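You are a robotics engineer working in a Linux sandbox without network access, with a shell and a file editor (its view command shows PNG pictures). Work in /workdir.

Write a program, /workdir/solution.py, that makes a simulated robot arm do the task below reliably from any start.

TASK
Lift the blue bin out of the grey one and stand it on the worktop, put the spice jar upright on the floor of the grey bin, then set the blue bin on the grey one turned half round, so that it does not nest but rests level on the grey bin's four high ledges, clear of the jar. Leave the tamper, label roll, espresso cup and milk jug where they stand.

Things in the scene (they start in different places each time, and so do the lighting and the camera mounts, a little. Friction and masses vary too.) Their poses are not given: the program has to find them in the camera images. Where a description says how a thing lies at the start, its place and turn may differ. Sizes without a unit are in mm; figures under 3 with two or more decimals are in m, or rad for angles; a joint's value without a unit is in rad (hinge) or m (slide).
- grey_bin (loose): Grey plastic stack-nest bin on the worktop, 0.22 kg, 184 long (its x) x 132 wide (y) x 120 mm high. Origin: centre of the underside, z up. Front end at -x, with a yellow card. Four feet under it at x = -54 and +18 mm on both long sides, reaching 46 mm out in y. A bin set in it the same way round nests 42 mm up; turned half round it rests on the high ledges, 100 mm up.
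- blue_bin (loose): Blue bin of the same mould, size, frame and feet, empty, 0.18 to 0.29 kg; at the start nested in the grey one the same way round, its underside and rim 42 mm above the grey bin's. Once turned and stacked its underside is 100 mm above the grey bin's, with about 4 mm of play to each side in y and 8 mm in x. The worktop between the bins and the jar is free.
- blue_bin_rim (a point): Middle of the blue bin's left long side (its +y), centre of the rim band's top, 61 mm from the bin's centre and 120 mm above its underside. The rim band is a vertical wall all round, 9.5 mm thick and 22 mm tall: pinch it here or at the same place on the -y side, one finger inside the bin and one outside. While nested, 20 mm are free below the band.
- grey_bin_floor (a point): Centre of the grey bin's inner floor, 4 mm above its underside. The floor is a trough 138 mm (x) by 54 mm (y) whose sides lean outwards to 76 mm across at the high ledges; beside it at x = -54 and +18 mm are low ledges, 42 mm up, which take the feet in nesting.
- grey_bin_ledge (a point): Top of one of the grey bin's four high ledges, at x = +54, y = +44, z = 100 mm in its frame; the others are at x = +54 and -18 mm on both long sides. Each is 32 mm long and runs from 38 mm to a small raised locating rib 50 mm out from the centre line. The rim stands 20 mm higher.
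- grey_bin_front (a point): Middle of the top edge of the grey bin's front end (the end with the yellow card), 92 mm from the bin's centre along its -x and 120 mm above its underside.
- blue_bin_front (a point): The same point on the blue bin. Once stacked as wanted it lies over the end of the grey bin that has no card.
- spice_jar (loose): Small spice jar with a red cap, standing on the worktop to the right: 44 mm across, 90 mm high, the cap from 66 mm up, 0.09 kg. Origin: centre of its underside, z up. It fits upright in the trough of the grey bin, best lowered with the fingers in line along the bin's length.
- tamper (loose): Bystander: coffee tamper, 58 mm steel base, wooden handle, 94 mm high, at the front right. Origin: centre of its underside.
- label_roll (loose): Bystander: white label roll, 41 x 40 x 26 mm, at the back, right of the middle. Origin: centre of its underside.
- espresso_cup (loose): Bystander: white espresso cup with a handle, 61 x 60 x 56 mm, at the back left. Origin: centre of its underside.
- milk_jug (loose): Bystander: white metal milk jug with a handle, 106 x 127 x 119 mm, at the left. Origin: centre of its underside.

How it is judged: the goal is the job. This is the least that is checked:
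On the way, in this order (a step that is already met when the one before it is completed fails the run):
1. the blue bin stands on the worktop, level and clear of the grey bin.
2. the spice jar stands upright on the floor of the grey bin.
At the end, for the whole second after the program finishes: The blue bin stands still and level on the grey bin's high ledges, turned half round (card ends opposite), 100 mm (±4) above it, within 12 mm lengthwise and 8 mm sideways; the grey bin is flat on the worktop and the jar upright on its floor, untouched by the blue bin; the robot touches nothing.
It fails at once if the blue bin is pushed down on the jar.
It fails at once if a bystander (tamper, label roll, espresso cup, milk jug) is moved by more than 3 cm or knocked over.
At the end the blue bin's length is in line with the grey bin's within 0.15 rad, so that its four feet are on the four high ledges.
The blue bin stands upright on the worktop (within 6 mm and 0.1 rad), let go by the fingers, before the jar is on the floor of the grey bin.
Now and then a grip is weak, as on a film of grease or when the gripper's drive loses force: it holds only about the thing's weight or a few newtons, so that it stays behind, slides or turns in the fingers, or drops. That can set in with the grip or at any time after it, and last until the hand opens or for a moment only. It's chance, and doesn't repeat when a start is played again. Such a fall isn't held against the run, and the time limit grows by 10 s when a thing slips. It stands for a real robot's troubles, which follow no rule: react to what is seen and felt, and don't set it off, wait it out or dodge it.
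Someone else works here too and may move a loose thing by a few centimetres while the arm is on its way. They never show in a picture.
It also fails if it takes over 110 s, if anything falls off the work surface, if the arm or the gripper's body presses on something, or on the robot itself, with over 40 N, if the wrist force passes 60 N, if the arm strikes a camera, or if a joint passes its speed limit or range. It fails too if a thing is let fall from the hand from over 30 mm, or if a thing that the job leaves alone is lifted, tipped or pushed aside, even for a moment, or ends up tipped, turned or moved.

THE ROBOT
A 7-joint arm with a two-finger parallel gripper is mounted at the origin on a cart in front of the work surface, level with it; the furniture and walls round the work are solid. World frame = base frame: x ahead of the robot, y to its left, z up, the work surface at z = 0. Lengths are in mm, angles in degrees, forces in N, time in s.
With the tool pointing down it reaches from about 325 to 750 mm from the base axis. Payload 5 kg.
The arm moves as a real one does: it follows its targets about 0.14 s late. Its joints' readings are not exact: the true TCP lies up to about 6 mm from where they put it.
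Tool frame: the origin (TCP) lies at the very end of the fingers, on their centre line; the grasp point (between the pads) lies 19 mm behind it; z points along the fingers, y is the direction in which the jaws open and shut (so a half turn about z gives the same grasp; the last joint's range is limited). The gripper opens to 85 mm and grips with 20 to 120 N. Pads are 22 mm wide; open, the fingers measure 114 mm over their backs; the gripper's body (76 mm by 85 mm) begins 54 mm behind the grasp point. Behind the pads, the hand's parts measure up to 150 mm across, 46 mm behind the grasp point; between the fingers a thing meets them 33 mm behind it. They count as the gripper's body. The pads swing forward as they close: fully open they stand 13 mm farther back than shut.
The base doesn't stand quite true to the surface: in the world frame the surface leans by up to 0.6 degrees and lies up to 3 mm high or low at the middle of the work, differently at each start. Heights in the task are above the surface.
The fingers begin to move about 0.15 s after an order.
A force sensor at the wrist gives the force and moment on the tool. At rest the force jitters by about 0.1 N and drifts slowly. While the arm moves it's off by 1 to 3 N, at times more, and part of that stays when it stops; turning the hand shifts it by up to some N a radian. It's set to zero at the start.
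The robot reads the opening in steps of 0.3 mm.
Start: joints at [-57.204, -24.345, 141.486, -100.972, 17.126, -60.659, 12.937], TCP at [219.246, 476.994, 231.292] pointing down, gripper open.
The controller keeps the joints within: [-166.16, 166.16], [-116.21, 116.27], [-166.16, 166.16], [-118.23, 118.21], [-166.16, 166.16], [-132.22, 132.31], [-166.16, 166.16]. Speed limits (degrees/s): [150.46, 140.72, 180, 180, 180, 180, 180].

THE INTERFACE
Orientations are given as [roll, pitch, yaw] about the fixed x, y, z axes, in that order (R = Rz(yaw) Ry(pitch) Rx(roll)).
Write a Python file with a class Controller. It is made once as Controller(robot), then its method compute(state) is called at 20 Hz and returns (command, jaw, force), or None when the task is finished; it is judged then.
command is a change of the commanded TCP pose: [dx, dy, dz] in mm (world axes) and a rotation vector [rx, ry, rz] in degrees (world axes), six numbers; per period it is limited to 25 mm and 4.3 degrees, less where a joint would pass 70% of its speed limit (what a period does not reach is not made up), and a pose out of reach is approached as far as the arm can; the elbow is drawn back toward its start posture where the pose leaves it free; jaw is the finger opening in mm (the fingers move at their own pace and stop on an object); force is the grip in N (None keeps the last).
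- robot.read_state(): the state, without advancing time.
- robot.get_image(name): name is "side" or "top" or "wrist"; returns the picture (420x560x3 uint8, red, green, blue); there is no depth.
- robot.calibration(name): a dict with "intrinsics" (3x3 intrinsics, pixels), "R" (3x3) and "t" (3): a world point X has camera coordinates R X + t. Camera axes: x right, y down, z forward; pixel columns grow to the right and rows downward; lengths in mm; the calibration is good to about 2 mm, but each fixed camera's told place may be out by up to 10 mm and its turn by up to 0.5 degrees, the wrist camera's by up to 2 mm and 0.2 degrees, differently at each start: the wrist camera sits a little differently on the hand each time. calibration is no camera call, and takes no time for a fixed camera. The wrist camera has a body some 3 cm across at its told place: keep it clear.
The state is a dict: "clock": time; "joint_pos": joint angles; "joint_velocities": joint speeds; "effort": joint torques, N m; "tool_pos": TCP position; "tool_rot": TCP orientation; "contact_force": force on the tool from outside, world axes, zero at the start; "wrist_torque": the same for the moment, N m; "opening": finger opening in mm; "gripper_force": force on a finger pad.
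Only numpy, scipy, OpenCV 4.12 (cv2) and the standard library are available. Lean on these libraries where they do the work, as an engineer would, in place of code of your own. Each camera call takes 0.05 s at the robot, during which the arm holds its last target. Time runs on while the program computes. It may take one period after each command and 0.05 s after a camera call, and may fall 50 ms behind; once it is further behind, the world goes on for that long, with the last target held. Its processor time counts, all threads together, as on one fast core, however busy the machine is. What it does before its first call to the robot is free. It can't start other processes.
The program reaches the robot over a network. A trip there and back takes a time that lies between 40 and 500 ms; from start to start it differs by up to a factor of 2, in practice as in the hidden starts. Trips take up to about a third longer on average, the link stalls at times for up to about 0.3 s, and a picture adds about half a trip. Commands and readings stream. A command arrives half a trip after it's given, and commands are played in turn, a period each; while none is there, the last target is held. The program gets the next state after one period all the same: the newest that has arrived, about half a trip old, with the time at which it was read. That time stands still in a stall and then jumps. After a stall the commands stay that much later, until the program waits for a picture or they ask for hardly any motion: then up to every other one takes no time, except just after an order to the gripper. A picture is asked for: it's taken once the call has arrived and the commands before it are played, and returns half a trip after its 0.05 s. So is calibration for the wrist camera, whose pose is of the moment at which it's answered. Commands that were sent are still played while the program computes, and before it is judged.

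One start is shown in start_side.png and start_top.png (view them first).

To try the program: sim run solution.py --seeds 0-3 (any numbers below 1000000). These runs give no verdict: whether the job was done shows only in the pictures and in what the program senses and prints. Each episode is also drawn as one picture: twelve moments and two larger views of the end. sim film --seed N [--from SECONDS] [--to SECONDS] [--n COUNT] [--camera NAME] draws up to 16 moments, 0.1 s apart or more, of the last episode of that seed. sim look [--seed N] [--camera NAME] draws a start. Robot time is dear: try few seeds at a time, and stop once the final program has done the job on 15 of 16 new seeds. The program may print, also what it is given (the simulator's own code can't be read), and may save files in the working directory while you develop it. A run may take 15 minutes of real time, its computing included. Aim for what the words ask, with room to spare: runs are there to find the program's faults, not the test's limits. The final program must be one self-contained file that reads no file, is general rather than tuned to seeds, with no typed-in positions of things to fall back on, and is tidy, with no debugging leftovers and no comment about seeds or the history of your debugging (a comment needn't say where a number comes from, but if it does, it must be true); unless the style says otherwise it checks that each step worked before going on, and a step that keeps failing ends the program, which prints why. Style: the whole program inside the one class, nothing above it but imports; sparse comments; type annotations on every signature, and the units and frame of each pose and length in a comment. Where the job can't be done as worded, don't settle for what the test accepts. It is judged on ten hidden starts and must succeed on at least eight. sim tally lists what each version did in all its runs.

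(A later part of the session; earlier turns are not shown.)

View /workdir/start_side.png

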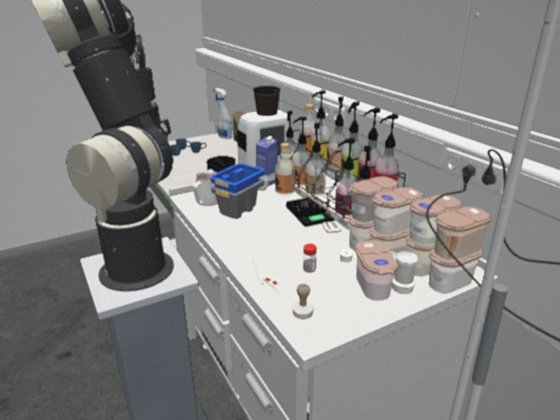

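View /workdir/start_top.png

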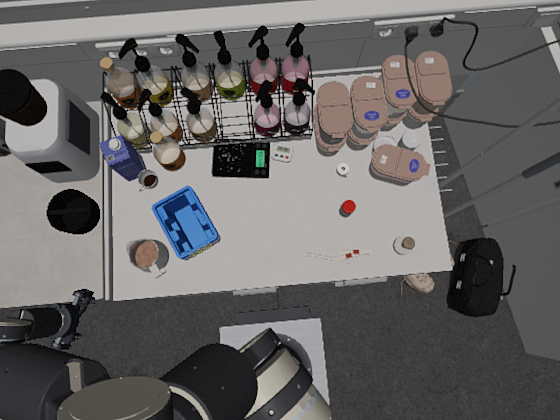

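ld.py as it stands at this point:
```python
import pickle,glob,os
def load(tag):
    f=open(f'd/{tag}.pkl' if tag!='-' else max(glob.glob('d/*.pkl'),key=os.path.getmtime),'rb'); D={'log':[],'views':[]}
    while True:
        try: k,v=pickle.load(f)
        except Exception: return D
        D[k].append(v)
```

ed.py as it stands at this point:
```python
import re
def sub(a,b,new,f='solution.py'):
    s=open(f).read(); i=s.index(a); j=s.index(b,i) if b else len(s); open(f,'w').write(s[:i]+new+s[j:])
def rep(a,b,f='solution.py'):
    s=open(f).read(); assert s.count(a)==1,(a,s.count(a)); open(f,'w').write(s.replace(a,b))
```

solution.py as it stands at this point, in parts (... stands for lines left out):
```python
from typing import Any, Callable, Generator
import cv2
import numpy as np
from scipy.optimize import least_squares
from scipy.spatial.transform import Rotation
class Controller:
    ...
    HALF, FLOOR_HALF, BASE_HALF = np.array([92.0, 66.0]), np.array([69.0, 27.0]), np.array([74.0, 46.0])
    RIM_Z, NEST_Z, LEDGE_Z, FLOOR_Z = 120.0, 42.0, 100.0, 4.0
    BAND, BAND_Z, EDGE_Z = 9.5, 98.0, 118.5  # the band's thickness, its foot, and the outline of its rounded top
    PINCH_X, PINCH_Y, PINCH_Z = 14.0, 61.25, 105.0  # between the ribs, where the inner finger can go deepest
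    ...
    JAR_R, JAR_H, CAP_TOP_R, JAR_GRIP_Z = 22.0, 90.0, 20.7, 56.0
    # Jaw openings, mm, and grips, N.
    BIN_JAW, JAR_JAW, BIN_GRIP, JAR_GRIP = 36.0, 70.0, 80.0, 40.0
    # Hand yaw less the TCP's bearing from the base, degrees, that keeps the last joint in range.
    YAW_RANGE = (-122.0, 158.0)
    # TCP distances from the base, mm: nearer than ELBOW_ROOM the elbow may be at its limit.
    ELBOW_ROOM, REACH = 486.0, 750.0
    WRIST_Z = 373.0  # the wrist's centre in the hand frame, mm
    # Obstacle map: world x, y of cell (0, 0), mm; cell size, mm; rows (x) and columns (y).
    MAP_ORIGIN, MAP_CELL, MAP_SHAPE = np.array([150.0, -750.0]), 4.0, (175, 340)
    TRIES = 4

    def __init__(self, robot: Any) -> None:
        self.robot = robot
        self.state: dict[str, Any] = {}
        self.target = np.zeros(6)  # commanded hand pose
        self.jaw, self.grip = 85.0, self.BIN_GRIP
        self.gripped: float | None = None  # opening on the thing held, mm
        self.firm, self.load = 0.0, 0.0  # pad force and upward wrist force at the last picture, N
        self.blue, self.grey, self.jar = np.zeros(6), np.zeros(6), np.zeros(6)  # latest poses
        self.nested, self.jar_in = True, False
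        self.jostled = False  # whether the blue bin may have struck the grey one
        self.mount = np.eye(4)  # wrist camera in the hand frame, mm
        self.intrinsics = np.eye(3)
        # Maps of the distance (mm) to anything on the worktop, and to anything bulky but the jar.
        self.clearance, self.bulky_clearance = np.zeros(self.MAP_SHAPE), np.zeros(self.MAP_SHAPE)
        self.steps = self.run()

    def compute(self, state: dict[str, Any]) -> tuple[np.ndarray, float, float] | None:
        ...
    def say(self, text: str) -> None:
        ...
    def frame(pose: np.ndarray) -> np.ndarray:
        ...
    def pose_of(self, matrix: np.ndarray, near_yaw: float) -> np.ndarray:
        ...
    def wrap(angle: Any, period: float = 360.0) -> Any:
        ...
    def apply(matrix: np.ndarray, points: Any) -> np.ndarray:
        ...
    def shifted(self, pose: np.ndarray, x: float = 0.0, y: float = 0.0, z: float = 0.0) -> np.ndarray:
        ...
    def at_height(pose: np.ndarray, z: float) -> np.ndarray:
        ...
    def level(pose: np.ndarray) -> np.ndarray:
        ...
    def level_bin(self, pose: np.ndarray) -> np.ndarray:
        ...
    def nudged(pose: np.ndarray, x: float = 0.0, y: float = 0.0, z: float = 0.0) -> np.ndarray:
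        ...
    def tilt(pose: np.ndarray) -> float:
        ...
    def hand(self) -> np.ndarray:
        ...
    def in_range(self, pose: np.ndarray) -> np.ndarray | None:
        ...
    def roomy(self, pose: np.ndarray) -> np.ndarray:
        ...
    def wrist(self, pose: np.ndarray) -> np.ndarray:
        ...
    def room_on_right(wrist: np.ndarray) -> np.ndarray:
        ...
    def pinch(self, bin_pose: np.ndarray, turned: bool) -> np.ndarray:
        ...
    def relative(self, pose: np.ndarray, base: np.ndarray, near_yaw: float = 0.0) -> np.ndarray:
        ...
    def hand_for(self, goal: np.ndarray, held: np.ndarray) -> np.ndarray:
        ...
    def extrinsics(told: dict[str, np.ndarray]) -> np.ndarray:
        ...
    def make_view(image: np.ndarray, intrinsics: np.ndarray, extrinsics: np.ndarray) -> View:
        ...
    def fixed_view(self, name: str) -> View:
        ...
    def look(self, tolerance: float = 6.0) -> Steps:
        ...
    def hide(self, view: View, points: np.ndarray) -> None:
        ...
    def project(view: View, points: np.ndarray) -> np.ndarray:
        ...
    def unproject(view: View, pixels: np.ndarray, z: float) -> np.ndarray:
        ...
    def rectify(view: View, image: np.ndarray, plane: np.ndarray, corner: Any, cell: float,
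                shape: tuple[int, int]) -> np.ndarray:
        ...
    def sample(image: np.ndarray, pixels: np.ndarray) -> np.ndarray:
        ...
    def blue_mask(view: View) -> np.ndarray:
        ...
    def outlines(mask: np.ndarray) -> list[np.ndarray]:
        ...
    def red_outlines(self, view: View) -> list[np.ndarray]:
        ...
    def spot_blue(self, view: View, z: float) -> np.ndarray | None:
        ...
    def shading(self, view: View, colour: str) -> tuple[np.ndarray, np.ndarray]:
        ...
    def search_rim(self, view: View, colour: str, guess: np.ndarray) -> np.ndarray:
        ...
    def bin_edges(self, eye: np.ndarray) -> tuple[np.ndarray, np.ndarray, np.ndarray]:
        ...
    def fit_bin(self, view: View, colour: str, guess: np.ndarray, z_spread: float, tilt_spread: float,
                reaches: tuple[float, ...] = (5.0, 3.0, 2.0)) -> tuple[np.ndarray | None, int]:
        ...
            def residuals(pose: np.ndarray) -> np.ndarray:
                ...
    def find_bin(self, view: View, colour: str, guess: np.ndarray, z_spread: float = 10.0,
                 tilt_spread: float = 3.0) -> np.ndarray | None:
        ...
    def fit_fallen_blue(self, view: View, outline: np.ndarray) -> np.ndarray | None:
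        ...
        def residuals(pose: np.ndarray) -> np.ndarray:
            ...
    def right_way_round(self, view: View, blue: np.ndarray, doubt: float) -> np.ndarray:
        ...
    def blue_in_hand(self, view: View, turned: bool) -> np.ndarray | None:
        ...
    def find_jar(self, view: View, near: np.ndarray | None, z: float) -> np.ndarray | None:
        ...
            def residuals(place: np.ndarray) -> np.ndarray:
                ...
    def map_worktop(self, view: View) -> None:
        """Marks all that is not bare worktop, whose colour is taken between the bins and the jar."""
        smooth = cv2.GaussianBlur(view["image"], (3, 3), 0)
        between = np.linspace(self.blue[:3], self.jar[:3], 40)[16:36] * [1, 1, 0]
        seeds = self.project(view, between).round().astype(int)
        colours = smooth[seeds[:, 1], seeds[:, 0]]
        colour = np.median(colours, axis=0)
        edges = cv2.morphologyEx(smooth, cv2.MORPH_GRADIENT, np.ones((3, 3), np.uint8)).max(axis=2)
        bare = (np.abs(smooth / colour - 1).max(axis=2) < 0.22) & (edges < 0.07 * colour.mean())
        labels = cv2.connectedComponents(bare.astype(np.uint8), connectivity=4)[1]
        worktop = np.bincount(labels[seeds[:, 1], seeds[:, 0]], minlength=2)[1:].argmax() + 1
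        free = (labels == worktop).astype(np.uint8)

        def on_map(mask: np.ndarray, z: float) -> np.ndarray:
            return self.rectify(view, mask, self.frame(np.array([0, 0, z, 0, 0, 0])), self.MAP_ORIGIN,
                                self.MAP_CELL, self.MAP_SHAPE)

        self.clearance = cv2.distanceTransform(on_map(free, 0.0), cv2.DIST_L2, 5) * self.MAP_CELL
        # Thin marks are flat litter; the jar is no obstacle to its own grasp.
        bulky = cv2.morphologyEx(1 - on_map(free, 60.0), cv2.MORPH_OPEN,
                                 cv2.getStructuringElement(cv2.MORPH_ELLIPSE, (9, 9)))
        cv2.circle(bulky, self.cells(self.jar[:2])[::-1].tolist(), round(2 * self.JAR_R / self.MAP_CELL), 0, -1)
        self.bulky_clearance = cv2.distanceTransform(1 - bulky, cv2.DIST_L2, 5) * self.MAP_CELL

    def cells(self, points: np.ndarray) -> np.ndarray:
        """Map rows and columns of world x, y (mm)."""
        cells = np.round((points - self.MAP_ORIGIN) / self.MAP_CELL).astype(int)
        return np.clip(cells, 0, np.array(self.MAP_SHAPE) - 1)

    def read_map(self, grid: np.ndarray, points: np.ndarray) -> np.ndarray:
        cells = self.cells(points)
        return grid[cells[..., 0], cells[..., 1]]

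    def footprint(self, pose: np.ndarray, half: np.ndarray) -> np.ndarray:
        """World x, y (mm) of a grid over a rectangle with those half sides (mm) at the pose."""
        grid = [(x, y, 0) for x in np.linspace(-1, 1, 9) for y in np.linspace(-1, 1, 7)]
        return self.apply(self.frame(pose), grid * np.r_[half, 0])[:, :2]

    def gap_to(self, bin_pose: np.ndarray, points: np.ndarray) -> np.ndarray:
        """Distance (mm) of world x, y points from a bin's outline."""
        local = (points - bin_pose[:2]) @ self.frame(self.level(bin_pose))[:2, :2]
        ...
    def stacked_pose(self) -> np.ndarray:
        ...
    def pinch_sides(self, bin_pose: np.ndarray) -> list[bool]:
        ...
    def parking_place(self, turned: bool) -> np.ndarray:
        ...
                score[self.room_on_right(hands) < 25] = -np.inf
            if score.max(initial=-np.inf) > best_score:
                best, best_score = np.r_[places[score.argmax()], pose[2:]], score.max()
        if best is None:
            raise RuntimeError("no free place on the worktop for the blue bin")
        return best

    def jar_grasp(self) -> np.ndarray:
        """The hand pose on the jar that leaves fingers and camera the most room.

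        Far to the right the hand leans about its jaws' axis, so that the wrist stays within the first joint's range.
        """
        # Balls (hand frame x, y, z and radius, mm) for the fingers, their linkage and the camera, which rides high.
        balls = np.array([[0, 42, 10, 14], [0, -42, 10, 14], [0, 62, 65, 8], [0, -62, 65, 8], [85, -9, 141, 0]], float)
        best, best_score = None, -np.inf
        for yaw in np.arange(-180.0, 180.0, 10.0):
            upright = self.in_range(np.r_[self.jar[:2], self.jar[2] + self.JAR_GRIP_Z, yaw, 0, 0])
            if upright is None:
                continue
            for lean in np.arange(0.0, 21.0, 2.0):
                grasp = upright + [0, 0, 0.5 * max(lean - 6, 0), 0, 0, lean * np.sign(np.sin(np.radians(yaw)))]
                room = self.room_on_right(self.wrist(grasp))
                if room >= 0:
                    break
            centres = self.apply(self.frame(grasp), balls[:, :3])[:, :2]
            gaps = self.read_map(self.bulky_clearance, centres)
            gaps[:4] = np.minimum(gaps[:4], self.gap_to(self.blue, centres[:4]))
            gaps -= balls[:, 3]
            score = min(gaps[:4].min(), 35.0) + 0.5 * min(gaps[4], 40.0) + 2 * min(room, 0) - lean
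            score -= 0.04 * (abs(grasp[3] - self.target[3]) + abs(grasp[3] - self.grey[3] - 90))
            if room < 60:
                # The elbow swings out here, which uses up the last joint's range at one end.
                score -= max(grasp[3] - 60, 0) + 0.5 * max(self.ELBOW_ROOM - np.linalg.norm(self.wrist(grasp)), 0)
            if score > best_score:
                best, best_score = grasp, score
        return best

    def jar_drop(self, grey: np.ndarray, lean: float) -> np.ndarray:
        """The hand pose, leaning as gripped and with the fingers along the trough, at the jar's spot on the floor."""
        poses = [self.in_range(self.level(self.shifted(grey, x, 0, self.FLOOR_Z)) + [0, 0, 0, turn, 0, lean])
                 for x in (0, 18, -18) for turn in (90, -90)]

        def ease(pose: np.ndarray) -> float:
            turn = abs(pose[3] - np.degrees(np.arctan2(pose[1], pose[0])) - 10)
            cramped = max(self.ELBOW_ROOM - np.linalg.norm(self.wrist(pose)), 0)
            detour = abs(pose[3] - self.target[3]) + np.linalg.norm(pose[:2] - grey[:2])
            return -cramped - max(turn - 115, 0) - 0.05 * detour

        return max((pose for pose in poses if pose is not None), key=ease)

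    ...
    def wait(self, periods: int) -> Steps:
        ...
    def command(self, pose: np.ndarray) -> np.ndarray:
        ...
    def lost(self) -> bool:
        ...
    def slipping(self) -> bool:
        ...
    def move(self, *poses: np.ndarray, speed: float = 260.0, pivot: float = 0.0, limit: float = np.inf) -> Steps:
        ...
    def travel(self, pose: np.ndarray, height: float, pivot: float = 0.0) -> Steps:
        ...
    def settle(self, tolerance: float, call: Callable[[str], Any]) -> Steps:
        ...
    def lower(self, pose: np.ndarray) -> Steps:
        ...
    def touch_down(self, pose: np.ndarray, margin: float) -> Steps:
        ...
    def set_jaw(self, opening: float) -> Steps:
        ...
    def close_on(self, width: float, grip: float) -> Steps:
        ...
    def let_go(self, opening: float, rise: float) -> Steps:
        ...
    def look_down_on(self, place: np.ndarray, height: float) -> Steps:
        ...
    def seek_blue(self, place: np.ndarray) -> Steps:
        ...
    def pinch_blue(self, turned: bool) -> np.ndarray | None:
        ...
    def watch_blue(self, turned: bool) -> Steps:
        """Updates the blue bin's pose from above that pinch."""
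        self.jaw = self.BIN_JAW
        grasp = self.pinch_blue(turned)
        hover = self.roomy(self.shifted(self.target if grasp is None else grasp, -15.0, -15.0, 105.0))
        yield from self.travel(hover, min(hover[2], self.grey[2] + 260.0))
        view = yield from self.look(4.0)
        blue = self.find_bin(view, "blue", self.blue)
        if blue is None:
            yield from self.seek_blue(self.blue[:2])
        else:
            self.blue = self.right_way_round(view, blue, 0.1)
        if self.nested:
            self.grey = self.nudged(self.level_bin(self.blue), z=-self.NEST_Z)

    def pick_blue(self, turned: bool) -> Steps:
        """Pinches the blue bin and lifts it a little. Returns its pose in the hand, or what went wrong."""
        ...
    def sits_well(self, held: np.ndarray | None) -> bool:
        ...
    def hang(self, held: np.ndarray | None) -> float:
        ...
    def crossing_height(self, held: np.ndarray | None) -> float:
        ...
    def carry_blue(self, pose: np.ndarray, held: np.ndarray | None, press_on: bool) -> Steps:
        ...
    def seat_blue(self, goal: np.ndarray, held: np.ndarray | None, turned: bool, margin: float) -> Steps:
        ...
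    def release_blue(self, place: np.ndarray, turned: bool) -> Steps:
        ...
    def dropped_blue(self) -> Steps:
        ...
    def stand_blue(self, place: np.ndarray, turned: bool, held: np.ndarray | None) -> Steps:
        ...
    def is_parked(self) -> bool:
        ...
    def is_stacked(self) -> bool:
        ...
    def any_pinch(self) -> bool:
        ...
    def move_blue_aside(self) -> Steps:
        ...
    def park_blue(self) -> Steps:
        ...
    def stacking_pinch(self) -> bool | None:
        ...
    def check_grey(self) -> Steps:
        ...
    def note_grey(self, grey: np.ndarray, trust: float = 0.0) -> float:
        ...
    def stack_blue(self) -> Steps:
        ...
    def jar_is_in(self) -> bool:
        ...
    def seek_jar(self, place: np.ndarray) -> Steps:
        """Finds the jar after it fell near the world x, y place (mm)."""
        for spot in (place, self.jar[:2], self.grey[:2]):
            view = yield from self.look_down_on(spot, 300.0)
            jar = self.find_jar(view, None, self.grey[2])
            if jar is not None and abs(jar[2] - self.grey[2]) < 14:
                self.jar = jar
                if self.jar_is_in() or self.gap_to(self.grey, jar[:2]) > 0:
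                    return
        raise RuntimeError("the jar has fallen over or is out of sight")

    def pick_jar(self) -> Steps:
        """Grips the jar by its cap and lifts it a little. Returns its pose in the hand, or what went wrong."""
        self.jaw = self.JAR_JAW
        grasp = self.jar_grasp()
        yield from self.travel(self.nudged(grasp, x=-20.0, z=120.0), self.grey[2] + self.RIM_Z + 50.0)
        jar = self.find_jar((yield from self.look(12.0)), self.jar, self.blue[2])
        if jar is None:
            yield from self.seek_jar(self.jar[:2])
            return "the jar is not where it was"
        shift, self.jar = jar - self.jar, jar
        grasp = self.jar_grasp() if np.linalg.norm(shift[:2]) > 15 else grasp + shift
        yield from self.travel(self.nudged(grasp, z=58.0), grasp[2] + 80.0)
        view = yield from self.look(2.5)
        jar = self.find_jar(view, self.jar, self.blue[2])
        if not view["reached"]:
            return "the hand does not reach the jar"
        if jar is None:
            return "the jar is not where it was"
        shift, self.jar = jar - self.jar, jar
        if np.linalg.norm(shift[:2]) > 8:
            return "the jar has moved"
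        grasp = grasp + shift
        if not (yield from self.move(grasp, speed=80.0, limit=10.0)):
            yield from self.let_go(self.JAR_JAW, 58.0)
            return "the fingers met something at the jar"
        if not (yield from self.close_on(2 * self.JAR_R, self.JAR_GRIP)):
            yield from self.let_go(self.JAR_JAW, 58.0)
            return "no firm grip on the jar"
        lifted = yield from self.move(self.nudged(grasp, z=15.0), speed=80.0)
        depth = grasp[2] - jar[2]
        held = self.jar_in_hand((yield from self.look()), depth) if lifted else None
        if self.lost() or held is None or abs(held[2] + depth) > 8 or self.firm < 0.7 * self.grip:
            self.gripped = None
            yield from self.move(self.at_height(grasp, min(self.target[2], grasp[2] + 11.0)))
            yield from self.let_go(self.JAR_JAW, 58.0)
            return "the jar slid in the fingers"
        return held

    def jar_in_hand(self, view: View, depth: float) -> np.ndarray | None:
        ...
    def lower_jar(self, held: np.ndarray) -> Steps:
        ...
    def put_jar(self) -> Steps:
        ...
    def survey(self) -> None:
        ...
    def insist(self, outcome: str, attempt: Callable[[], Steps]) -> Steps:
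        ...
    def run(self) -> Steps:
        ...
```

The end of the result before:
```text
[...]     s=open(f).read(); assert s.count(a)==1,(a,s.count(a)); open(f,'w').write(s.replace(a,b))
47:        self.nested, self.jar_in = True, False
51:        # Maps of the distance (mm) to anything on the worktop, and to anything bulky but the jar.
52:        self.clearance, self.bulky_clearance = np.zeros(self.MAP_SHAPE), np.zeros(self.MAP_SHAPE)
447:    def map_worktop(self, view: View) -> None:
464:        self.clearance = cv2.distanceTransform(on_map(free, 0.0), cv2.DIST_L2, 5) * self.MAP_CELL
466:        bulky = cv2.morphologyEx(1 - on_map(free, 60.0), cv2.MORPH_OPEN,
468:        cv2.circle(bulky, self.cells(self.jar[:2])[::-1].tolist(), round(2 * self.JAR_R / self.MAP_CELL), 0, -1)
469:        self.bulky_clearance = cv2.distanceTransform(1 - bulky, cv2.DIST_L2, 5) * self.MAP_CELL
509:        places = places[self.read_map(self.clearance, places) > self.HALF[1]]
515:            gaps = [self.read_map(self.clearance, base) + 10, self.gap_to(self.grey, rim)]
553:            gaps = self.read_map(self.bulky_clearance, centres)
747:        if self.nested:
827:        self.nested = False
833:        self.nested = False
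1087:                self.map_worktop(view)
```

```bash
cd /workdir && cat arm.py; echo ----; cat a2.py | head -60; python3 - <<'E'
import glob,os,numpy as np
from ld import load
from solution import Controller
c=Controller(None)
np.set_printoptions(precision=1,suppress=True,linewidth=170)
for f in sorted(glob.glob('d/[12]*.pkl'),key=os.path.getmtime)[-19:]:
    V=load(os.path.basename(f)[:-4])['views']
    if len(V)<3: continue
    b0,j0=V[1]['poses'][0],V[1]['poses'][2]; b1=V[2]['poses'][0]
    v=V[0]; v['image']=v['image'].astype('f4')
    b,n=c.fit_bin(v,'blue',b0,0.3,0.2,(8,5,3))
    js=[v['poses'][2] for v in V[1:] if np.abs(v['poses'][2]-j0).max()>0]
    if js and b is not None: print((js[0]-j0-(b1-b0))[:2],(js[0]-j0-(b1-b))[:2],n)
    else: print(b)
E
```

```text
import numpy as np,cv2
L=np.array([[0,0,362.64],[0,-110.5,0],[0,0,421.18],[0,95.67,0],[0,0,340.23],[0,69.2,0],[0,0,372.9]])
SG=[1,-1,1,1,1,1,1]
Q0=np.radians([-57.204,-24.345,141.486,-100.972,17.126,-60.659,12.937])
HI=np.radians([166.16,116.2,166.16,118.1,166.16,132.2,166.16]); VL=np.radians([150.46,140.72,180,180,180,180,180])
def fk(q):
    R=np.diag([-1.,-1,1]);p=np.zeros(3);A=[];P=[]
    for i in range(7):
        c,s=np.cos(q[i]*SG[i]),np.sin(q[i]*SG[i])
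        A.append(R[:,2 if i%2==0 else 1]*SG[i]);P.append(p)
        R=R@(np.array([[c,-s,0],[s,c,0],[0,0,1]]) if i%2==0 else np.array([[c,0,s],[0,1,0],[-s,0,c]])); p=p+R@L[i]
    A=np.array(A);return p,R,np.vstack([np.cross(A,p-np.array(P)).T/1000,A.T])
def step(q,cmd,k=0.02,it=3,lam=1e-4):
    p,R,J=fk(q); pt=p+cmd[:3]; Rt=cv2.Rodrigues(np.radians(cmd[3:]))[0]@R; qs=q.copy()
    for i in range(it):
        if i: p,R,J=fk(q)
        e=np.r_[(pt-p)/1000,cv2.Rodrigues(Rt@R.T)[0].ravel()]
        free=np.ones(7)
        for _ in range(3):
            Jf=J*free; Ji=Jf.T@np.linalg.inv(Jf@Jf.T+lam*np.eye(6))
            dq=Ji@e
            if i==0: dq=dq+(np.diag(free)-Ji@Jf)@(k*(Q0-q))
            bad=(np.abs(q)>=HI-1e-6)&(dq*q>0)&(free>0)
            if not bad.any(): break
            free[bad]=0
        q=np.clip(q+dq,-HI,HI)
    d=q-qs; return qs+d/max(1,np.max(np.abs(d)/(0.7*VL*.05)))
if __name__=='__main__':
    from ld import load
    import pickle
    np.set_printoptions(precision=1,suppress=True,linewidth=190)
    print(fk(Q0)[0])
    log,_=pickle.load(open('d/probe.pkl','rb'))
    for k in (0,.003,.006,.01,.02,.04):
        q=Q0.copy();E=[]
        for i,(s,c) in enumerate(log):
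            q=step(q,c,k)
            if i+6<len(log): E.append(np.degrees(q)-log[i+6][0]['joint_pos'])
        print(k,np.sqrt(np.mean(np.square(E),0)),E[-1])
----
from sm import *
np.set_printoptions(precision=2,suppress=True)
for r,z in ((470,105),(465,139),(490,139),(450,210),(445,139)):
    p=np.array([r,0,z]);R=Ro.from_euler('xyz',[180,0,0],degrees=True).as_matrix()
    q=solve(np.radians([-130,-22,170,-115,5,-45,10.]),p,R,100);prev=None;o=[]
    for i in range(40):
        n=np.linalg.svd(fk(q)[2])[2][-1]; n*=(-np.sign(n[2]) if prev is None else np.sign(n@prev)); prev=n
        if i%4==0:o.append(f"{np.degrees(q[2]):.0f}:{np.degrees(q[3]):.1f}")
        q=solve(q+.04*n,p,R)
    print(r,z,*o)
[ 4.6 -2.4] [6.8 0.1] 236
[ 11.8 -10.9] [12.1 -8. ] 180
[ 6.3 -5.1] [ 8.6 -2.6] 236
[ 22.7 -14. ] [ 25.5 -10.5] 208
[34.6  3.3] [37.1  6.2] 175
[-10.7  12.7] [-9.2 15.1] 245
[ 6.7 -3.3] [ 5.8 -1.8] 230
[  8.2 -11.8] [ 8.5 -9. ] 180
[ 0.8 -9. ] [ 3.  -6.3] 232
[  4.8 -13.4] [  7.2 -10.5] 192
[-0.9 -4.5] [ 1.7 -2. ] 174
[ 6.5 -3.2] [ 5.7 -1.7] 230
[14.   7.3] [15.2  9.2] 224
[-14.1 -16.7] [-12.  -15.2] 234
[ 6.2 -9.8] [ 7.7 -7.2] 197
[395.  250.   42.  -20.5  -0.    0. ]
[-13.1 -33. ] [-10.7 -30.5] 215
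[ 2.9 -7.4] [ 5.4 -4.1] 195
[-1. -2.] [ 0.9 -1. ] 212
```

```bash
cd /workdir && cat sm.py; python3 - <<'E'
from ed import *
rep('''    # Obstacle map: world x, y of cell (0, 0), mm; cell size, mm; rows (x) and columns (y).
    MAP_ORIGIN, MAP_CELL, MAP_SHAPE = np.array([150.0, -750.0]), 4.0, (175, 340)
''','''    # Balls (hand frame x, y, z and radius, mm) round the open fingers, their linkage and the gripper's body.
    HAND_BALLS = np.array([(0, y, 10, 14) for y in (-38, 38)] + [(x, y, 62, 8) for x in (-11, 11) for y in (-67, 67)]
                          + [(0, 0, z, 42) for z in (75, 180)], float)
    # Obstacle maps: world x, y of cell (0, 0), mm; cell size, mm; rows (x) and columns (y).
    MAP_ORIGIN, MAP_CELL, MAP_SHAPE = np.array([150.0, -750.0]), 4.0, (175, 340)
    BULK_Z = 60.0  # height at which bulky things are mapped, mm
''')
rep('''        # Maps of the distance (mm) to anything on the worktop, and to anything bulky but the jar.
        self.clearance, self.bulky_clearance = np.zeros(self.MAP_SHAPE), np.zeros(self.MAP_SHAPE)
''','''        # Maps of the distance (mm) to anything on the worktop, and (negative inside) to anything bulky but the jar.
        self.clearance, self.bulky_clearance = np.zeros(self.MAP_SHAPE), np.zeros(self.MAP_SHAPE)
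        self.mapped: dict[str, np.ndarray] = {}  # places by the top camera, its own among them: world, mm
        self.map_shift = np.zeros(2)  # what the top camera's x, y lack, mm
''')
sub('''        # Thin marks are flat litter''','''    def read_map(''','''        # The jar is no obstacle to its own grasp, and thin marks are flat litter.
        angles = np.radians(np.arange(0, 360, 20))
        jar = [(self.JAR_R + 6) * np.array([np.cos(a), np.sin(a), 0]) + [0, 0, z] for a in angles for z in (0, self.JAR_H)]
        cv2.fillConvexPoly(free, cv2.convexHull(self.project(view, self.jar[:3] + jar).round().astype(np.int32)), 1)
        bulky = cv2.morphologyEx(1 - on_map(free, self.BULK_Z), cv2.MORPH_OPEN,
                                 cv2.getStructuringElement(cv2.MORPH_ELLIPSE, (7, 7)))
        outside, inside = (cv2.distanceTransform(mask, cv2.DIST_L2, 5) for mask in (1 - bulky, bulky))
        self.bulky_clearance = (outside - inside) * self.MAP_CELL
        self.mapped = {"blue": self.blue[:3], "jar": self.jar[:3], "eye": view["eye"]}

    def align_maps(self, name: str, seen: np.ndarray, limit: float) -> None:
        """Shifts the maps on to a thing seen close up, unless it is over limit (mm) off and so has been moved."""
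        shift = seen[:2] - self.mapped[name][:2]
        if np.linalg.norm(shift - self.map_shift) < limit:
            self.map_shift = shift

''')
sub('''    def read_map(''','''    def footprint(''','''    def read_map(self, grid: np.ndarray, points: np.ndarray) -> np.ndarray:
        """A map's values at world x, y points (mm)."""
        cells = np.round((points - self.map_shift - self.MAP_ORIGIN) / self.MAP_CELL).astype(int)
        cells = np.clip(cells, 0, np.array(self.MAP_SHAPE) - 1)
        return grid[cells[..., 0], cells[..., 1]]

''')
sub('''    def jar_grasp(''','''    def jar_drop(''','''    def room_round(self, hand: np.ndarray) -> float:
        """The least gap (mm) from the open hand and its camera at that pose to the blue bin and bulky things."""
        balls = np.vstack([self.HAND_BALLS, np.r_[self.mount[:3, 3], 20.0]])
        centres = self.apply(self.frame(hand), balls[:, :3])
        # A point is free if the worktop is bare beneath it, or behind it as the top camera looks.
        eye = self.mapped["eye"]
        behind = eye + (centres - eye) * (eye[2] - self.BULK_Z) / (eye[2] - centres[:, 2:])
        gaps = self.read_map(self.bulky_clearance, np.array([centres, behind])[..., :2]).max(axis=0)
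        to_blue = np.hypot(self.gap_to(self.blue, centres[:, :2]), np.maximum(centres[:, 2] - self.RIM_Z - 10, 0))
        return float(np.min(np.minimum(gaps, to_blue) - balls[:, 3]))

    def jar_grasp(self) -> np.ndarray:
        """The hand pose on the jar that leaves hand and camera the most room.

        The hand may lean about its jaws' axis, away from tall things or to keep the first joint within its range.
        """
        best, best_score = None, -np.inf
        for yaw in np.arange(-180.0, 180.0, 10.0):
            upright = self.in_range(np.r_[self.jar[:2], self.jar[2] + self.JAR_GRIP_Z, yaw, 0, 0])
            if upright is None:
                continue
            for lean in np.arange(-20.0, 21.0, 2.0):
                grasp = upright + [0, 0, 0.5 * max(abs(lean) - 6, 0), 0, 0, lean]
                wrist, gap = self.wrist(grasp), self.room_round(grasp)
                room = self.room_on_right(wrist)
                score = min(gap, 25.0) + 2 * min(gap - 12, 0) + 2 * min(room, 0) - 0.8 * abs(lean)
                score -= 0.04 * (abs(grasp[3] - self.target[3]) + abs(grasp[3] - self.grey[3] - 90))
                if room < 60:
                    # The elbow swings out here, which uses up the last joint's range at one end.
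                    score -= max(grasp[3] - 60, 0)
                if room < 60 or lean:
                    score -= 0.5 * max(self.ELBOW_ROOM - np.linalg.norm(wrist), 0)
                if score > best_score:
                    best, best_score = grasp, score
        return best

''')
rep('''            self.grey = self.nudged(self.level_bin(self.blue), z=-self.NEST_Z)
''','''            self.grey = self.nudged(self.level_bin(self.blue), z=-self.NEST_Z)
            self.align_maps("blue", self.blue, 28.0)
            self.jar = np.r_[self.mapped["jar"][:2] + self.map_shift, self.jar[2:]]
''')
rep('''        shift, self.jar = jar - self.jar, jar
        grasp = self.jar_grasp() if np.linalg.norm(shift[:2]) > 15 else grasp + shift
''','''        self.jar = jar
        self.align_maps("jar", jar, 13.0)
        grasp = self.jar_grasp()
''')
E
awk 'length>120' solution.py
```

```text
import numpy as np,cv2
from arm import *
from scipy.spatial.transform import Rotation as Ro
np.set_printoptions(precision=0,suppress=True,linewidth=190)
def solve(q,p,R,n=30):
    for _ in range(n):
        pp,RR,J=fk(q); e=np.r_[(p-pp)/1000,cv2.Rodrigues(R@RR.T)[0].ravel()]
        if np.abs(e).max()<1e-6: break
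        d=np.linalg.pinv(J)@e; q=q+d/max(1,np.abs(d).max()/.15)
    return q
def loop(r,z,N=400):
    p=np.array([r,0,z]);R=Ro.from_euler('xyz',[180,0,0],degrees=True).as_matrix()
    q=solve(np.radians([-125,-35,150,-100,25,-50,10.]),p,R,100); out=[];prev=None
    for i in range(N):
        n=np.linalg.svd(fk(q)[2])[2][-1]; n*=(-np.sign(n[2]) if prev is None else np.sign(n@prev)); prev=n
        out.append(np.degrees(q)); q=solve(q+.04*n,p,R)
    return np.array(out)
if __name__=='__main__':
    print(loop(610,114)[::14]); print(loop(450,330)[::14])
    for z in (56,114,176,250):
        row=[]
        for r in (500,530,560,590,620,650,680):
            Q=loop(r,z,70); i=np.argmax(np.diff(Q[:,0])<0); row.append(f"{r}: az0={-166-Q[0,0]:.0f} min={-166-Q[i,0]:.0f} q2={Q[i,1]:.0f}")
        print(z,' | '.join(row))
        jar = [(self.JAR_R + 6) * np.array([np.cos(a), np.sin(a), 0]) + [0, 0, z] for a in angles for z in (0, self.JAR_H)]
```

```bash
cd /workdir && python3 - <<'E'
from ed import *
rep('''        angles = np.radians(np.arange(0, 360, 20))
        jar = [(self.JAR_R + 6) * np.array([np.cos(a), np.sin(a), 0]) + [0, 0, z] for a in angles for z in (0, self.JAR_H)]
''','''        ring = (self.JAR_R + 6) * np.exp(2j * np.pi * np.arange(18) / 18)
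        jar = np.array([(point.real, point.imag, z) for point in ring for z in (0, self.JAR_H)])
''')
rep('''        yield from self.travel(self.nudged(grasp, x=-20.0, z=120.0), self.grey[2] + self.RIM_Z + 50.0)
''','''        overhead = self.grey[2] + 240.0
        hover = max((self.nudged(grasp, x=x, z=120.0) for x in (-20, 0)), key=lambda p: min(self.room_round(p), 15))
        yield from self.travel(hover, overhead)
''')
rep('''        yield from self.travel(self.nudged(grasp, z=58.0), grasp[2] + 80.0)
''','''        turning = abs(grasp[3] - hover[3]) > 15
        yield from self.travel(self.nudged(grasp, z=58.0), overhead if turning else grasp[2] + 80.0)
''')
E
cat > t8.py <<'E'
import cv2,numpy as np,time,sys,importlib
from ld import load
import arm
from scipy.spatial.transform import Rotation as Ro
np.set_printoptions(precision=0,suppress=True,linewidth=200)
C=importlib.import_module(sys.argv[1]).Controller
D=load('2005541_74'); V=D['views']; top=V[0]; top['image']=top['image'].astype('f4')
c=C(None); c.mount=np.linalg.inv(c.frame(V[6]['hand']))@np.r_[np.c_[np.eye(3),V[6]['eye']],[[0,0,0,1]]]
c.blue=c.spot_blue(top,42); c.jar=c.at_height(c.find_jar(top,None,0),0); c.grey=c.at_height(c.blue,0); c.map_worktop(top)
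def W(p): return np.array([(440+.7*(449-(r-450)),-500+.7*(449-k)) for k,r in p],'f4')
lid=W([(252,650),(258,610),(288,582),(330,573),(380,583),(520,640),(480,775),(420,750),(300,716),(272,695)])
s1=W([(10,400),(8,510),(25,550),(60,568),(62,586),(112,586),(115,568),(145,545),(158,500),(156,400)])
s2=W([(155,400),(156,490),(175,530),(205,548),(205,568),(255,566),(256,545),(290,515),(300,470),(300,400)])
obs=[(lid,124),(s1,250),(s2,250)]
pts=[(x,s*y,z) for s in(-1,1) for x,y,z in [(11,49.5,0),(-11,49.5,0),(13,52,35),(-13,52,35),(19,75,58),(-19,75,58),(0,75,58),(19,70,90),(-19,70,90)]]
pts+=[(40*np.cos(a),43*np.sin(a),z) for a in np.arange(0,6.28,.5) for z in (73,120,180)]
pts+=[(85+16*np.cos(a),-9+16*np.sin(a),135) for a in np.arange(0,6.28,.8)]
def gap(g):
    P=c.apply(c.frame(g),pts); m=1e9
    for o,h in obs:
        for p in P:
            d=-cv2.pointPolygonTest(o,(float(p[0]),float(p[1])),True); e=p[2]-h
            m=min(m,np.hypot(max(d,0),e) if e>0 else d)
    return m
def drive(q,gen):
    for cmd in gen: q=arm.step(q,cmd,0.01)
    return q
def err(q):
    p,R,_=arm.fk(q); F=c.frame(c.target); return np.linalg.norm(p-F[:3,3]),np.degrees(np.linalg.norm(cv2.Rodrigues((R*[1,-1,-1])@F[:3,:3].T)[0]))
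c.state={'contact_force':np.zeros(3),'opening':70,'gripper_force':0}
i=next(i for i,(s,t,j) in enumerate(D['log']) if s['clock']>17.2); q0=np.radians(D['log'][i][0]['joint_pos']); t0=D['log'][i][1]
p,R,_=arm.fk(q0); M=np.eye(4); M[:3,:3]=R*[1,-1,-1]; M[:3,3]=p; t0=c.pose_of(M,t0[3])
c.blue=np.array([530,-40,0,-70,0,0.]); c.grey=np.array([454.7,197,0,-20.5,0,0])
e=np.array(eval(sys.argv[2]) if len(sys.argv)>2 else (0,0)); c.map_shift=np.array([4.5,16.5])+e
ys=range(-200,-461,-32); print('    ',*[f'{y:^17}' for y in ys])
for x in (635,615,595,575,550,520,480,430,380,340):
    row=[]
    for y in ys:
        j=np.array([x,y]); 
        if min(-cv2.pointPolygonTest(o,(float(x),float(y)),True) for o,h in obs)<32 or np.hypot(x-624,y+255)<45 or np.hypot(x-447,y+452)<60: row.append(' '*17); continue
        c.jar=np.array([x,y,0,0,0,0.]); c.target=t0.copy(); t=time.process_time(); g=c.jar_grasp(); dt=time.process_time()-t
        q=drive(q0,c.travel(c.nudged(g,x=-20,z=120),240)); q=drive(q,c.travel(c.nudged(g,z=58),130)); 
        for _ in range(2):
            p,R,_=arm.fk(q); M=np.eye(4); M[:3,:3]=R*[1,-1,-1]; M[:3,3]=p; goal=c.target; c.target=c.pose_of(M,goal[3]); q=drive(q,c.move(goal))
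        q=drive(q,c.move(g,speed=80)); ee=err(q)
        row.append(f"{g[3]:4.0f}/{g[5]:3.0f} g{min(gap(g),99):3.0f}{'!'+format(max(ee),'<3.0f') if max(ee)>1.5 else '    '}")
    print(x,*row)
print(dt)
E
python3 t8.py solution; python3 t8.py solution "(8,-6)"
```

```text
           -200              -232              -264              -296              -328              -360              -392              -424              -456       
635  100/ 14 g  1                                                            -50/-14 g-11                                                                            
615  100/ 20 g 15                                                            120/ 20 g -2                                                                            
595  100/ 20 g 24                                         -140/  4 g -4      110/ 16 g  8                                                                            
575  100/ 20 g 40      -20/-20 g 41       20/-20 g 31     -130/  4 g  1      120/ 12 g 27                                                                            
550  100/ 10 g 48      -30/-16 g 60        0/-20 g 51       -0/ -8 g 21      110/ 12 g 38      120/ 20 g 23                                                          
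520  -70/  4 g 69      -40/ -6 g 77      -30/  0 g 69     -100/  0 g 41      -90/ -4 g 25      120/ 16 g 35      -60/-20 g 12      -50/-20 g  2                      
480   50/-10 g 99      -70/  0 g 99      -60/  0 g 90      -70/  0 g 86      -70/  0 g 62      -70/ -4 g 39      -70/-12 g 26                                        
430  -10/  0 g 99      -30/  0 g 99      -40/  0 g 99      -60/  0 g 99      -70/  0 g 94      -70/ -4 g 78      -70/-12 g 69                                        
380   10/  0 g 99!42    20/ 12 g 99        0/ 20 g 99      -10/ 18 g 90      -60/  0 g 99     -100/-10 g 99       60/ 12 g 99      -90/-16 g 99      -80/-20 g 98    
340   30/ 20 g 99!19    30/ 20 g 99!11    20/ 20 g 99      -20/ 18 g 99      -60/  0 g 99       50/ 12 g 99       60/ 14 g 99     -100/-14 g 99      -80/-20 g 99    
0.061379335999999896
           -200              -232              -264              -296              -328              -360              -392              -424              -456       
635  100/ 16 g  1                                                            -40/-20 g -8                                                                            
615  100/ 18 g 13                                                            120/ 20 g -2                                                                            
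595  100/ 18 g 22                                           20/-10 g -6      110/ 16 g  8                                                                            
575  130/ 16 g 66      -40/-20 g 49       20/-20 g 31       10/-16 g  3      120/ 12 g 27                                                                            
550  -80/ -6 g 44      -30/-12 g 51        0/-18 g 49      -10/ -8 g 31     -100/ -6 g  9      120/ 18 g 23                                                          
520  -70/  6 g 68      -40/ -2 g 72      -30/  0 g 69      -10/  0 g 48      -90/ -2 g 23      -70/-18 g 26      -60/-20 g 12      -60/-18 g -8                      
480   50/-10 g 99      -70/  0 g 99      -70/  0 g 95      -70/  0 g 86      -70/  0 g 62      -80/ -4 g 30      -70/-10 g 24                                        
430  -10/  0 g 99      -20/  0 g 99      -30/  0 g 99      -50/  0 g 99      -70/  0 g 94      -60/ -6 g 91      -60/-12 g 78                                        
380   20/  0 g 99!42    30/ 20 g 99       30/ 20 g 99        0/ 20 g 95      -20/  4 g 99     -100/ -8 g 99       60/ 12 g 99     -100/-18 g 99      -70/-20 g 99    
340  -40/  0 g 99!73    40/ 20 g 99!30    20/ 20 g 99      -20/ 18 g 99       30/ -2 g 99       40/  6 g 99       50/ 20 g 99     -110/-16 g 99      -90/-20 g 99    
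0.06535855499999954
```

```bash
cd /workdir && cat > t9.py <<'E'
import pickle,cv2,numpy as np,glob
from solution import Controller
log,sh=pickle.load(open('d/probe.pkl','rb'))
c=Controller(None); out=[]
from ld import load
import os
views=[c.make_view(cv2.imread(f)[:,:,::-1],sh[0][2]['intrinsics'],c.extrinsics(sh[0][2])) for f in sorted(glob.glob('lk/*.png'))]
views=[v for v in views if v['image'].shape[:2]==(420,560)]
for f in glob.glob('d/[12]*_*.pkl'):
    V=load(os.path.basename(f)[:-4])['views']
    if V: V[0]['image']=V[0]['image'].astype('f4'); views.append(V[0])
R=[];T=[]
for v in views:
    c.blue=c.spot_blue(v,42);c.jar=c.find_jar(v,None,0)
    if c.blue is None or c.jar is None: continue
    c.map_worktop(v); d=-c.bulky_clearance
    n,l,st,ce=cv2.connectedComponentsWithStats((d>0).astype('u1'))
    for k in range(1,n):
        x,y=ce[k][::-1]*4+c.MAP_ORIGIN
        if st[k,4]<900 and y<0: (R if x>540 else T).append((round(float(d[l==k].max())),int(st[k,4]),round(x),round(y)))
print(len(views)); print(len(R),sorted(R)); print(len(T),sorted(T))
E
python3 t9.py
```

```text
60
51 [(18, 97, 593, -231), (20, 100, 582, -177), (22, 97, 573, -199), (22, 108, 613, -142), (22, 122, 626, -132), (22, 126, 607, -189), (23, 110, 638, -157), (23, 127, 584, -157), (23, 127, 617, -197), (23, 127, 633, -166), (23, 129, 565, -241), (23, 129, 601, -183), (23, 131, 603, -152), (23, 131, 603, -152), (23, 131, 614, -189), (23, 133, 600, -188), (23, 134, 613, -157), (23, 135, 664, -172), (23, 136, 597, -204), (23, 137, 577, -207), (23, 137, 627, -173), (23, 138, 566, -149), (23, 138, 616, -192), (23, 139, 617, -164), (23, 140, 642, -231), (23, 141, 583, -270), (24, 125, 594, -182), (24, 129, 602, -202), (24, 131, 644, -200), (24, 133, 592, -252), (24, 135, 591, -161), (24, 135, 591, -161), (24, 135, 596, -168), (24, 135, 601, -113), (24, 135, 631, -168), (24, 136, 596, -210), (24, 136, 616, -149), (24, 138, 623, -159), (24, 139, 562, -177), (24, 139, 580, -177), (24, 141, 606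, -141), (24, 142, 604, -209), (24, 142, 650, -152), (24, 143, 633, -173), (25, 132, 596, -207), (26, 134, 622, -155), (26, 135, 594, -164), (26, 138, 549, -179), (26, 144, 646, -137), (26, 147, 597, -260), (26, 150, 591, -235)]
120 [(13, 40, 340, -258), (13, 61, 350, -254), (13, 66, 326, -264), (13, 71, 363, -262), (13, 72, 326, -252), (13, 81, 359, -236), (14, 69, 320, -244), (14, 72, 370, -271), (14, 79, 343, -272), (14, 82, 358, -236), (14, 82, 365, -278), (14, 83, 350, -270), (14, 87, 329, -268), (14, 87, 329, -268), (14, 87, 335, -263), (14, 87, 339, -262), (14, 88, 329, -266), (14, 90, 337, -280), (14, 90, 358, -261), (14, 91, 336, -291), (14, 92, 309, -261), (14, 96, 363, -263), (14, 97, 345, -265), (14, 103, 326, -254), (14, 109, 364, -280), (14, 117, 360, -243), (16, 84, 355, -276), (16, 92, 330, -261), (16, 94, 343, -270), (16, 97, 338, -273), (16, 98, 314, -251), (16, 109, 352, -244), (16, 111, 313, -259), (16, 119, 305, -250), (16, 127, 337, -250), (16, 134, 369, -249), (16, 182, 341, -277), (17, 92, 372, -265), (17, 96, 307, -256), (17, 97, 338, -262), (17, 98, 334, -270), (17, 98, 350, -254), (17, 102, 366, -272), (17, 106, 339, -271), (17, 106, 339, -271), (17, 109, 351, -250), (17, 117, 338, -261), (17, 119, 382, -265), (17, 135, 357, -225), (17, 145, 348, -259), (17, 169, 325, -248), (17, 169, 325, -248), (17, 183, 343, -259), (18, 105, 335, -276), (18, 131, 333, -260), (18, 136, 317, -264), (18, 138, 316, -245), (18, 160, 356, -245), (20, 130, 349, -235), (20, 160, 338, -280), (23, 136, 372, -430), (23, 142, 304, -495), (24, 134, 387, -411), (24, 140, 456, -363), (25, 138, 351, -453), (25, 138, 351, -453), (26, 138, 294, -450), (26, 138, 377, -397), (26, 139, 295, -465), (26, 139, 346, -478), (26, 140, 347, -469), (26, 141, 270, -470), (26, 142, 345, -445), (26, 143, 392, -476), (26, 144, 410, -461), (26, 145, 398, -487), (26, 145, 398, -465), (26, 146, 313, -482), (26, 149, 336, -463), (26, 149, 418, -495), (26, 149, 424, -451), (26, 150, 364, -477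), (26, 150, 396, -470), (26, 152, 392, -460), (26, 171, 367, -491), (26, 172, 318, -464), (26, 199, 390, -480), (26, 231, 320, -438), (26, 251, 365, -452), (28, 252, 376, -408), (29, 253, 379, -414), (29, 256, 346, -454), (31, 257, 340, -417), (32, 250, 256, -408), (32, 251, 379, -361), (32, 254, 407, -330), (32, 260, 286, -426), (32, 260, 351, -388), (32, 265, 337, -417), (32, 265, 337, -417), (32, 265, 378, -467), (32, 266, 344, -453), (32, 267, 375, -399), (32, 268, 370, -442), (32, 269, 394, -452), (32, 271, 371, -499), (32, 279, 372, -485), (32, 280, 378, -494), (32, 285, 393, -488), (32, 285, 393, -488), (33, 271, 399, -456), (33, 276, 366, -496), (33, 279, 445, -412), (33, 286, 304, -490), (34, 264, 356, -411), (34, 268, 323, -427), (34, 271, 322, -426), (34, 277, 317, -447), (34, 281, 372, -429), (34, 285, 361, -484)]
```

```bash
cd /workdir && python3 - <<'E'
from ed import *
sub('''        # The jar is no obstacle to its own''','''        outside, inside =''','''        # The jar is no obstacle to its own grasp; nor are thin or wholly pale patches: litter and the low label roll.
        ring = (self.JAR_R + 6) * np.exp(2j * np.pi * np.arange(18) / 18)
        jar = np.array([(point.real, point.imag, z) for point in ring for z in (0, self.JAR_H)])
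        cv2.fillConvexPoly(free, cv2.convexHull(self.project(view, self.jar[:3] + jar).round().astype(np.int32)), 1)
        pale = free | ((smooth / colour).min(axis=2) > 0.72)
        thick, dark = (cv2.morphologyEx(1 - on_map(mask, self.BULK_Z), cv2.MORPH_OPEN,
                                        cv2.getStructuringElement(cv2.MORPH_ELLIPSE, (size, size)))
                       for mask, size in ((free, 7), (pale, 6)))
        patches = cv2.connectedComponents(thick)[1]
        bulky = np.isin(patches, patches[(thick & dark) > 0]).astype(np.uint8)
''')
rep('''                if room < 60 or lean:
                    score -= 0.5 * max(self.ELBOW_ROOM - np.linalg.norm(wrist), 0)
''','')
rep('''                if room < 60:
                    # The elbow''','''                score -= 0.5 * max(self.ELBOW_ROOM - np.linalg.norm(wrist), 0)
                if room < 60:
                    # The elbow''')
E
python3 t9.py; sed -i 's/ or np.hypot(x-624,y+255)<45//' t8.py; python3 t8.py solution; python3 t8.py solution "(8,-6)"; python3 t8.py solution "(-6,8)"
```

```text
60
0 []
60 [(23, 136, 372, -430), (23, 142, 304, -495), (24, 134, 387, -411), (24, 140, 456, -363), (25, 138, 351, -453), (25, 138, 351, -453), (26, 138, 294, -450), (26, 138, 377, -397), (26, 139, 295, -465), (26, 139, 346, -478), (26, 140, 347, -469), (26, 141, 270, -470), (26, 142, 345, -445), (26, 143, 392, -476), (26, 144, 410, -461), (26, 145, 398, -487), (26, 145, 398, -465), (26, 146, 313, -482), (26, 149, 336, -463), (26, 149, 418, -495), (26, 149, 424, -451), (26, 150, 364, -477), (26, 150, 396, -470), (26, 152, 392, -460), (26, 171, 367, -491), (26, 172, 318, -464), (26, 199, 390, -480), (26, 231, 320, -438), (26, 251, 365, -452), (28, 252, 376, -408), (29, 253, 379, -414), (29, 256, 346, -454), (31, 257, 340, -417), (32, 250, 256, -408), (32, 251, 379, -361), (32, 254, 407, -330), (32, 260, 286, -426), (32, 260, 351, -388), (32, 265, 337, -417), (32, 265, 337, -417), (32, 265, 378, -467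), (32, 266, 344, -453), (32, 267, 375, -399), (32, 268, 370, -442), (32, 269, 394, -452), (32, 271, 371, -499), (32, 279, 372, -485), (32, 280, 378, -494), (32, 285, 393, -488), (32, 285, 393, -488), (33, 271, 399, -456), (33, 276, 366, -496), (33, 279, 445, -412), (33, 286, 304, -490), (34, 264, 356, -411), (34, 268, 323, -427), (34, 271, 322, -426), (34, 277, 317, -447), (34, 281, 372, -429), (34, 285, 361, -484)]
           -200              -232              -264              -296              -328              -360              -392              -424              -456       
635  130/ 18 g 23                                          -20/-20 g -3      -50/-16 g-11                                                                            
615  120/ 10 g 25      -50/-12 g  6      -30/-16 g 11      -30/-20 g  8      120/ 14 g -2                                                                            
595  130/  0 g 30      -50/-14 g 26     -140/  4 g 24      -30/-12 g 18      110/ 18 g  7                                                                            
575  -60/  0 g 36      -50/  0 g 33       60/ -2 g 25       80/  8 g 16      100/ 20 g 22                                                                            
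550  -70/  2 g 47      -70/  0 g 32      -20/  0 g 35     -110/ -2 g 25      110/ 14 g 41      120/ 20 g 23                                                          
520  -70/ 10 g 65      -70/  0 g 62      -30/  0 g 69        0/  0 g 38      -90/ -4 g 25      120/ 16 g 35      -60/-20 g 12      -50/-20 g  2                      
480   50/-10 g 99      -70/  0 g 99      -70/  0 g 95      -70/  0 g 86      -70/  0 g 62      -70/ -4 g 39      -70/-12 g 26                                        
430  -10/  2 g 99      -70/  0 g 99      -60/  0 g 99      -70/  0 g 99      -70/  0 g 94      -70/ -4 g 78      -70/-12 g 69                                        
380  -50/ 10 g 99      -30/  6 g 99      -60/  4 g 99      -70/  2 g 99       60/  0 g 99       50/  6 g 99       60/ 12 g 99      -90/-16 g 99      -80/-20 g 98    
340  -30/ 14 g 99      -40/ 12 g 99      -40/ 10 g 99      -30/  6 g 99      -30/  2 g 99       40/  6 g 99       60/ 18 g 99     -100/-14 g 99      -80/-20 g 99    
0.06205892599999885
           -200              -232              -264              -296              -328              -360              -392              -424              -456       
635  120/ 14 g 18                                          -30/-20 g -7      -40/-20 g -8                                                                            
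615  120/  4 g 17      -50/-18 g 11      -30/-16 g 11      -30/-20 g  8      120/ 14 g -2                                                                            
595  -60/ -2 g 18      -50/ -2 g 22     -140/  0 g 23     -120/  0 g 12      110/ 16 g  8                                                                            
575  -70/  0 g 34      -60/  0 g 21       60/  0 g 23       80/  8 g 16       90/ 16 g 22                                                                            
550  -70/  2 g 47      -70/  0 g 32      -30/  0 g 39      -10/  0 g 23       90/ 12 g 27      120/ 18 g 23                                                          
520  -70/ 10 g 65      -70/  0 g 62      -70/  0 g 62      -10/  0 g 48      -90/ -2 g 23      -70/-18 g 26      -60/-20 g 12      -60/-18 g -8                      
480   50/-10 g 99      -70/  0 g 99      -70/  0 g 95      -70/  0 g 86      -70/  0 g 62      -80/ -4 g 30      -70/-10 g 24                                        
430  -10/  2 g 99      -70/  0 g 99      -60/  0 g 99      -70/  0 g 99      -70/  0 g 94      -60/ -6 g 91      -60/-12 g 78                                        
380  -50/ 10 g 99      -30/  6 g 99      -60/  4 g 99      -70/  2 g 99       60/  0 g 99       40/  6 g 99       60/ 12 g 99     -100/-18 g 99      -70/-20 g 99    
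340  -30/ 14 g 99      -30/ 12 g 99      -30/ 10 g 99      -20/  6 g 99      -20/  2 g 99       30/  8 g 99       50/ 18 g 99     -110/-16 g 99      -90/-20 g 99    
0.06400640500000065
           -200              -232              -264              -296              -328              -360              -392              -424              -456       
635  140/ 18 g 22                                          -20/-20 g -3      -60/-10 g-11                                                                            
615  130/ 16 g 35     -140/ 14 g  4      -20/-20 g 11      -30/-18 g  6      120/ 16 g -4                                                                            
595  130/  6 g 37     -140/ 10 g 22      -20/-20 g 25      -30/-18 g 26      110/ 20 g  7                                                                            
575  -60/ -2 g 38      -40/ -6 g 27     -130/  0 g 35       90/  8 g 10      120/ 20 g 30                                                                            
550  -70/  2 g 47      -40/  0 g 43       60/  0 g 40       80/  8 g 36      120/ 20 g 51      120/ 20 g 23                                                          
520  -70/ 10 g 65      -70/  0 g 62      -20/  0 g 57     -100/  0 g 41      100/ 10 g 43      120/ 16 g 35      -60/-20 g 12      -50/-20 g  2                      
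480   50/-10 g 99      -70/  0 g 99      -70/  0 g 95      -70/  0 g 86       20/  0 g 44      -70/ -8 g 43      -70/-12 g 26                                        
430  -10/  2 g 99      -70/  0 g 99      -60/  0 g 99      -70/  0 g 99      -70/  0 g 94      -70/ -4 g 78       60/ 12 g 54                                        
380  -50/ 10 g 99      -30/  6 g 99      -60/  4 g 99      -70/  2 g 99       60/  0 g 99       50/  6 g 99       80/ 20 g 99!25   -90/-20 g 99      -80/-20 g 98    
340  -30/ 14 g 99      -40/ 12 g 99      -40/ 10 g 99      -40/  6 g 99      -30/  2 g 99       50/ 10 g 99     -110/-10 g 99      -90/-14 g 99      -80/-20 g 99    
0.06309885599999987
```

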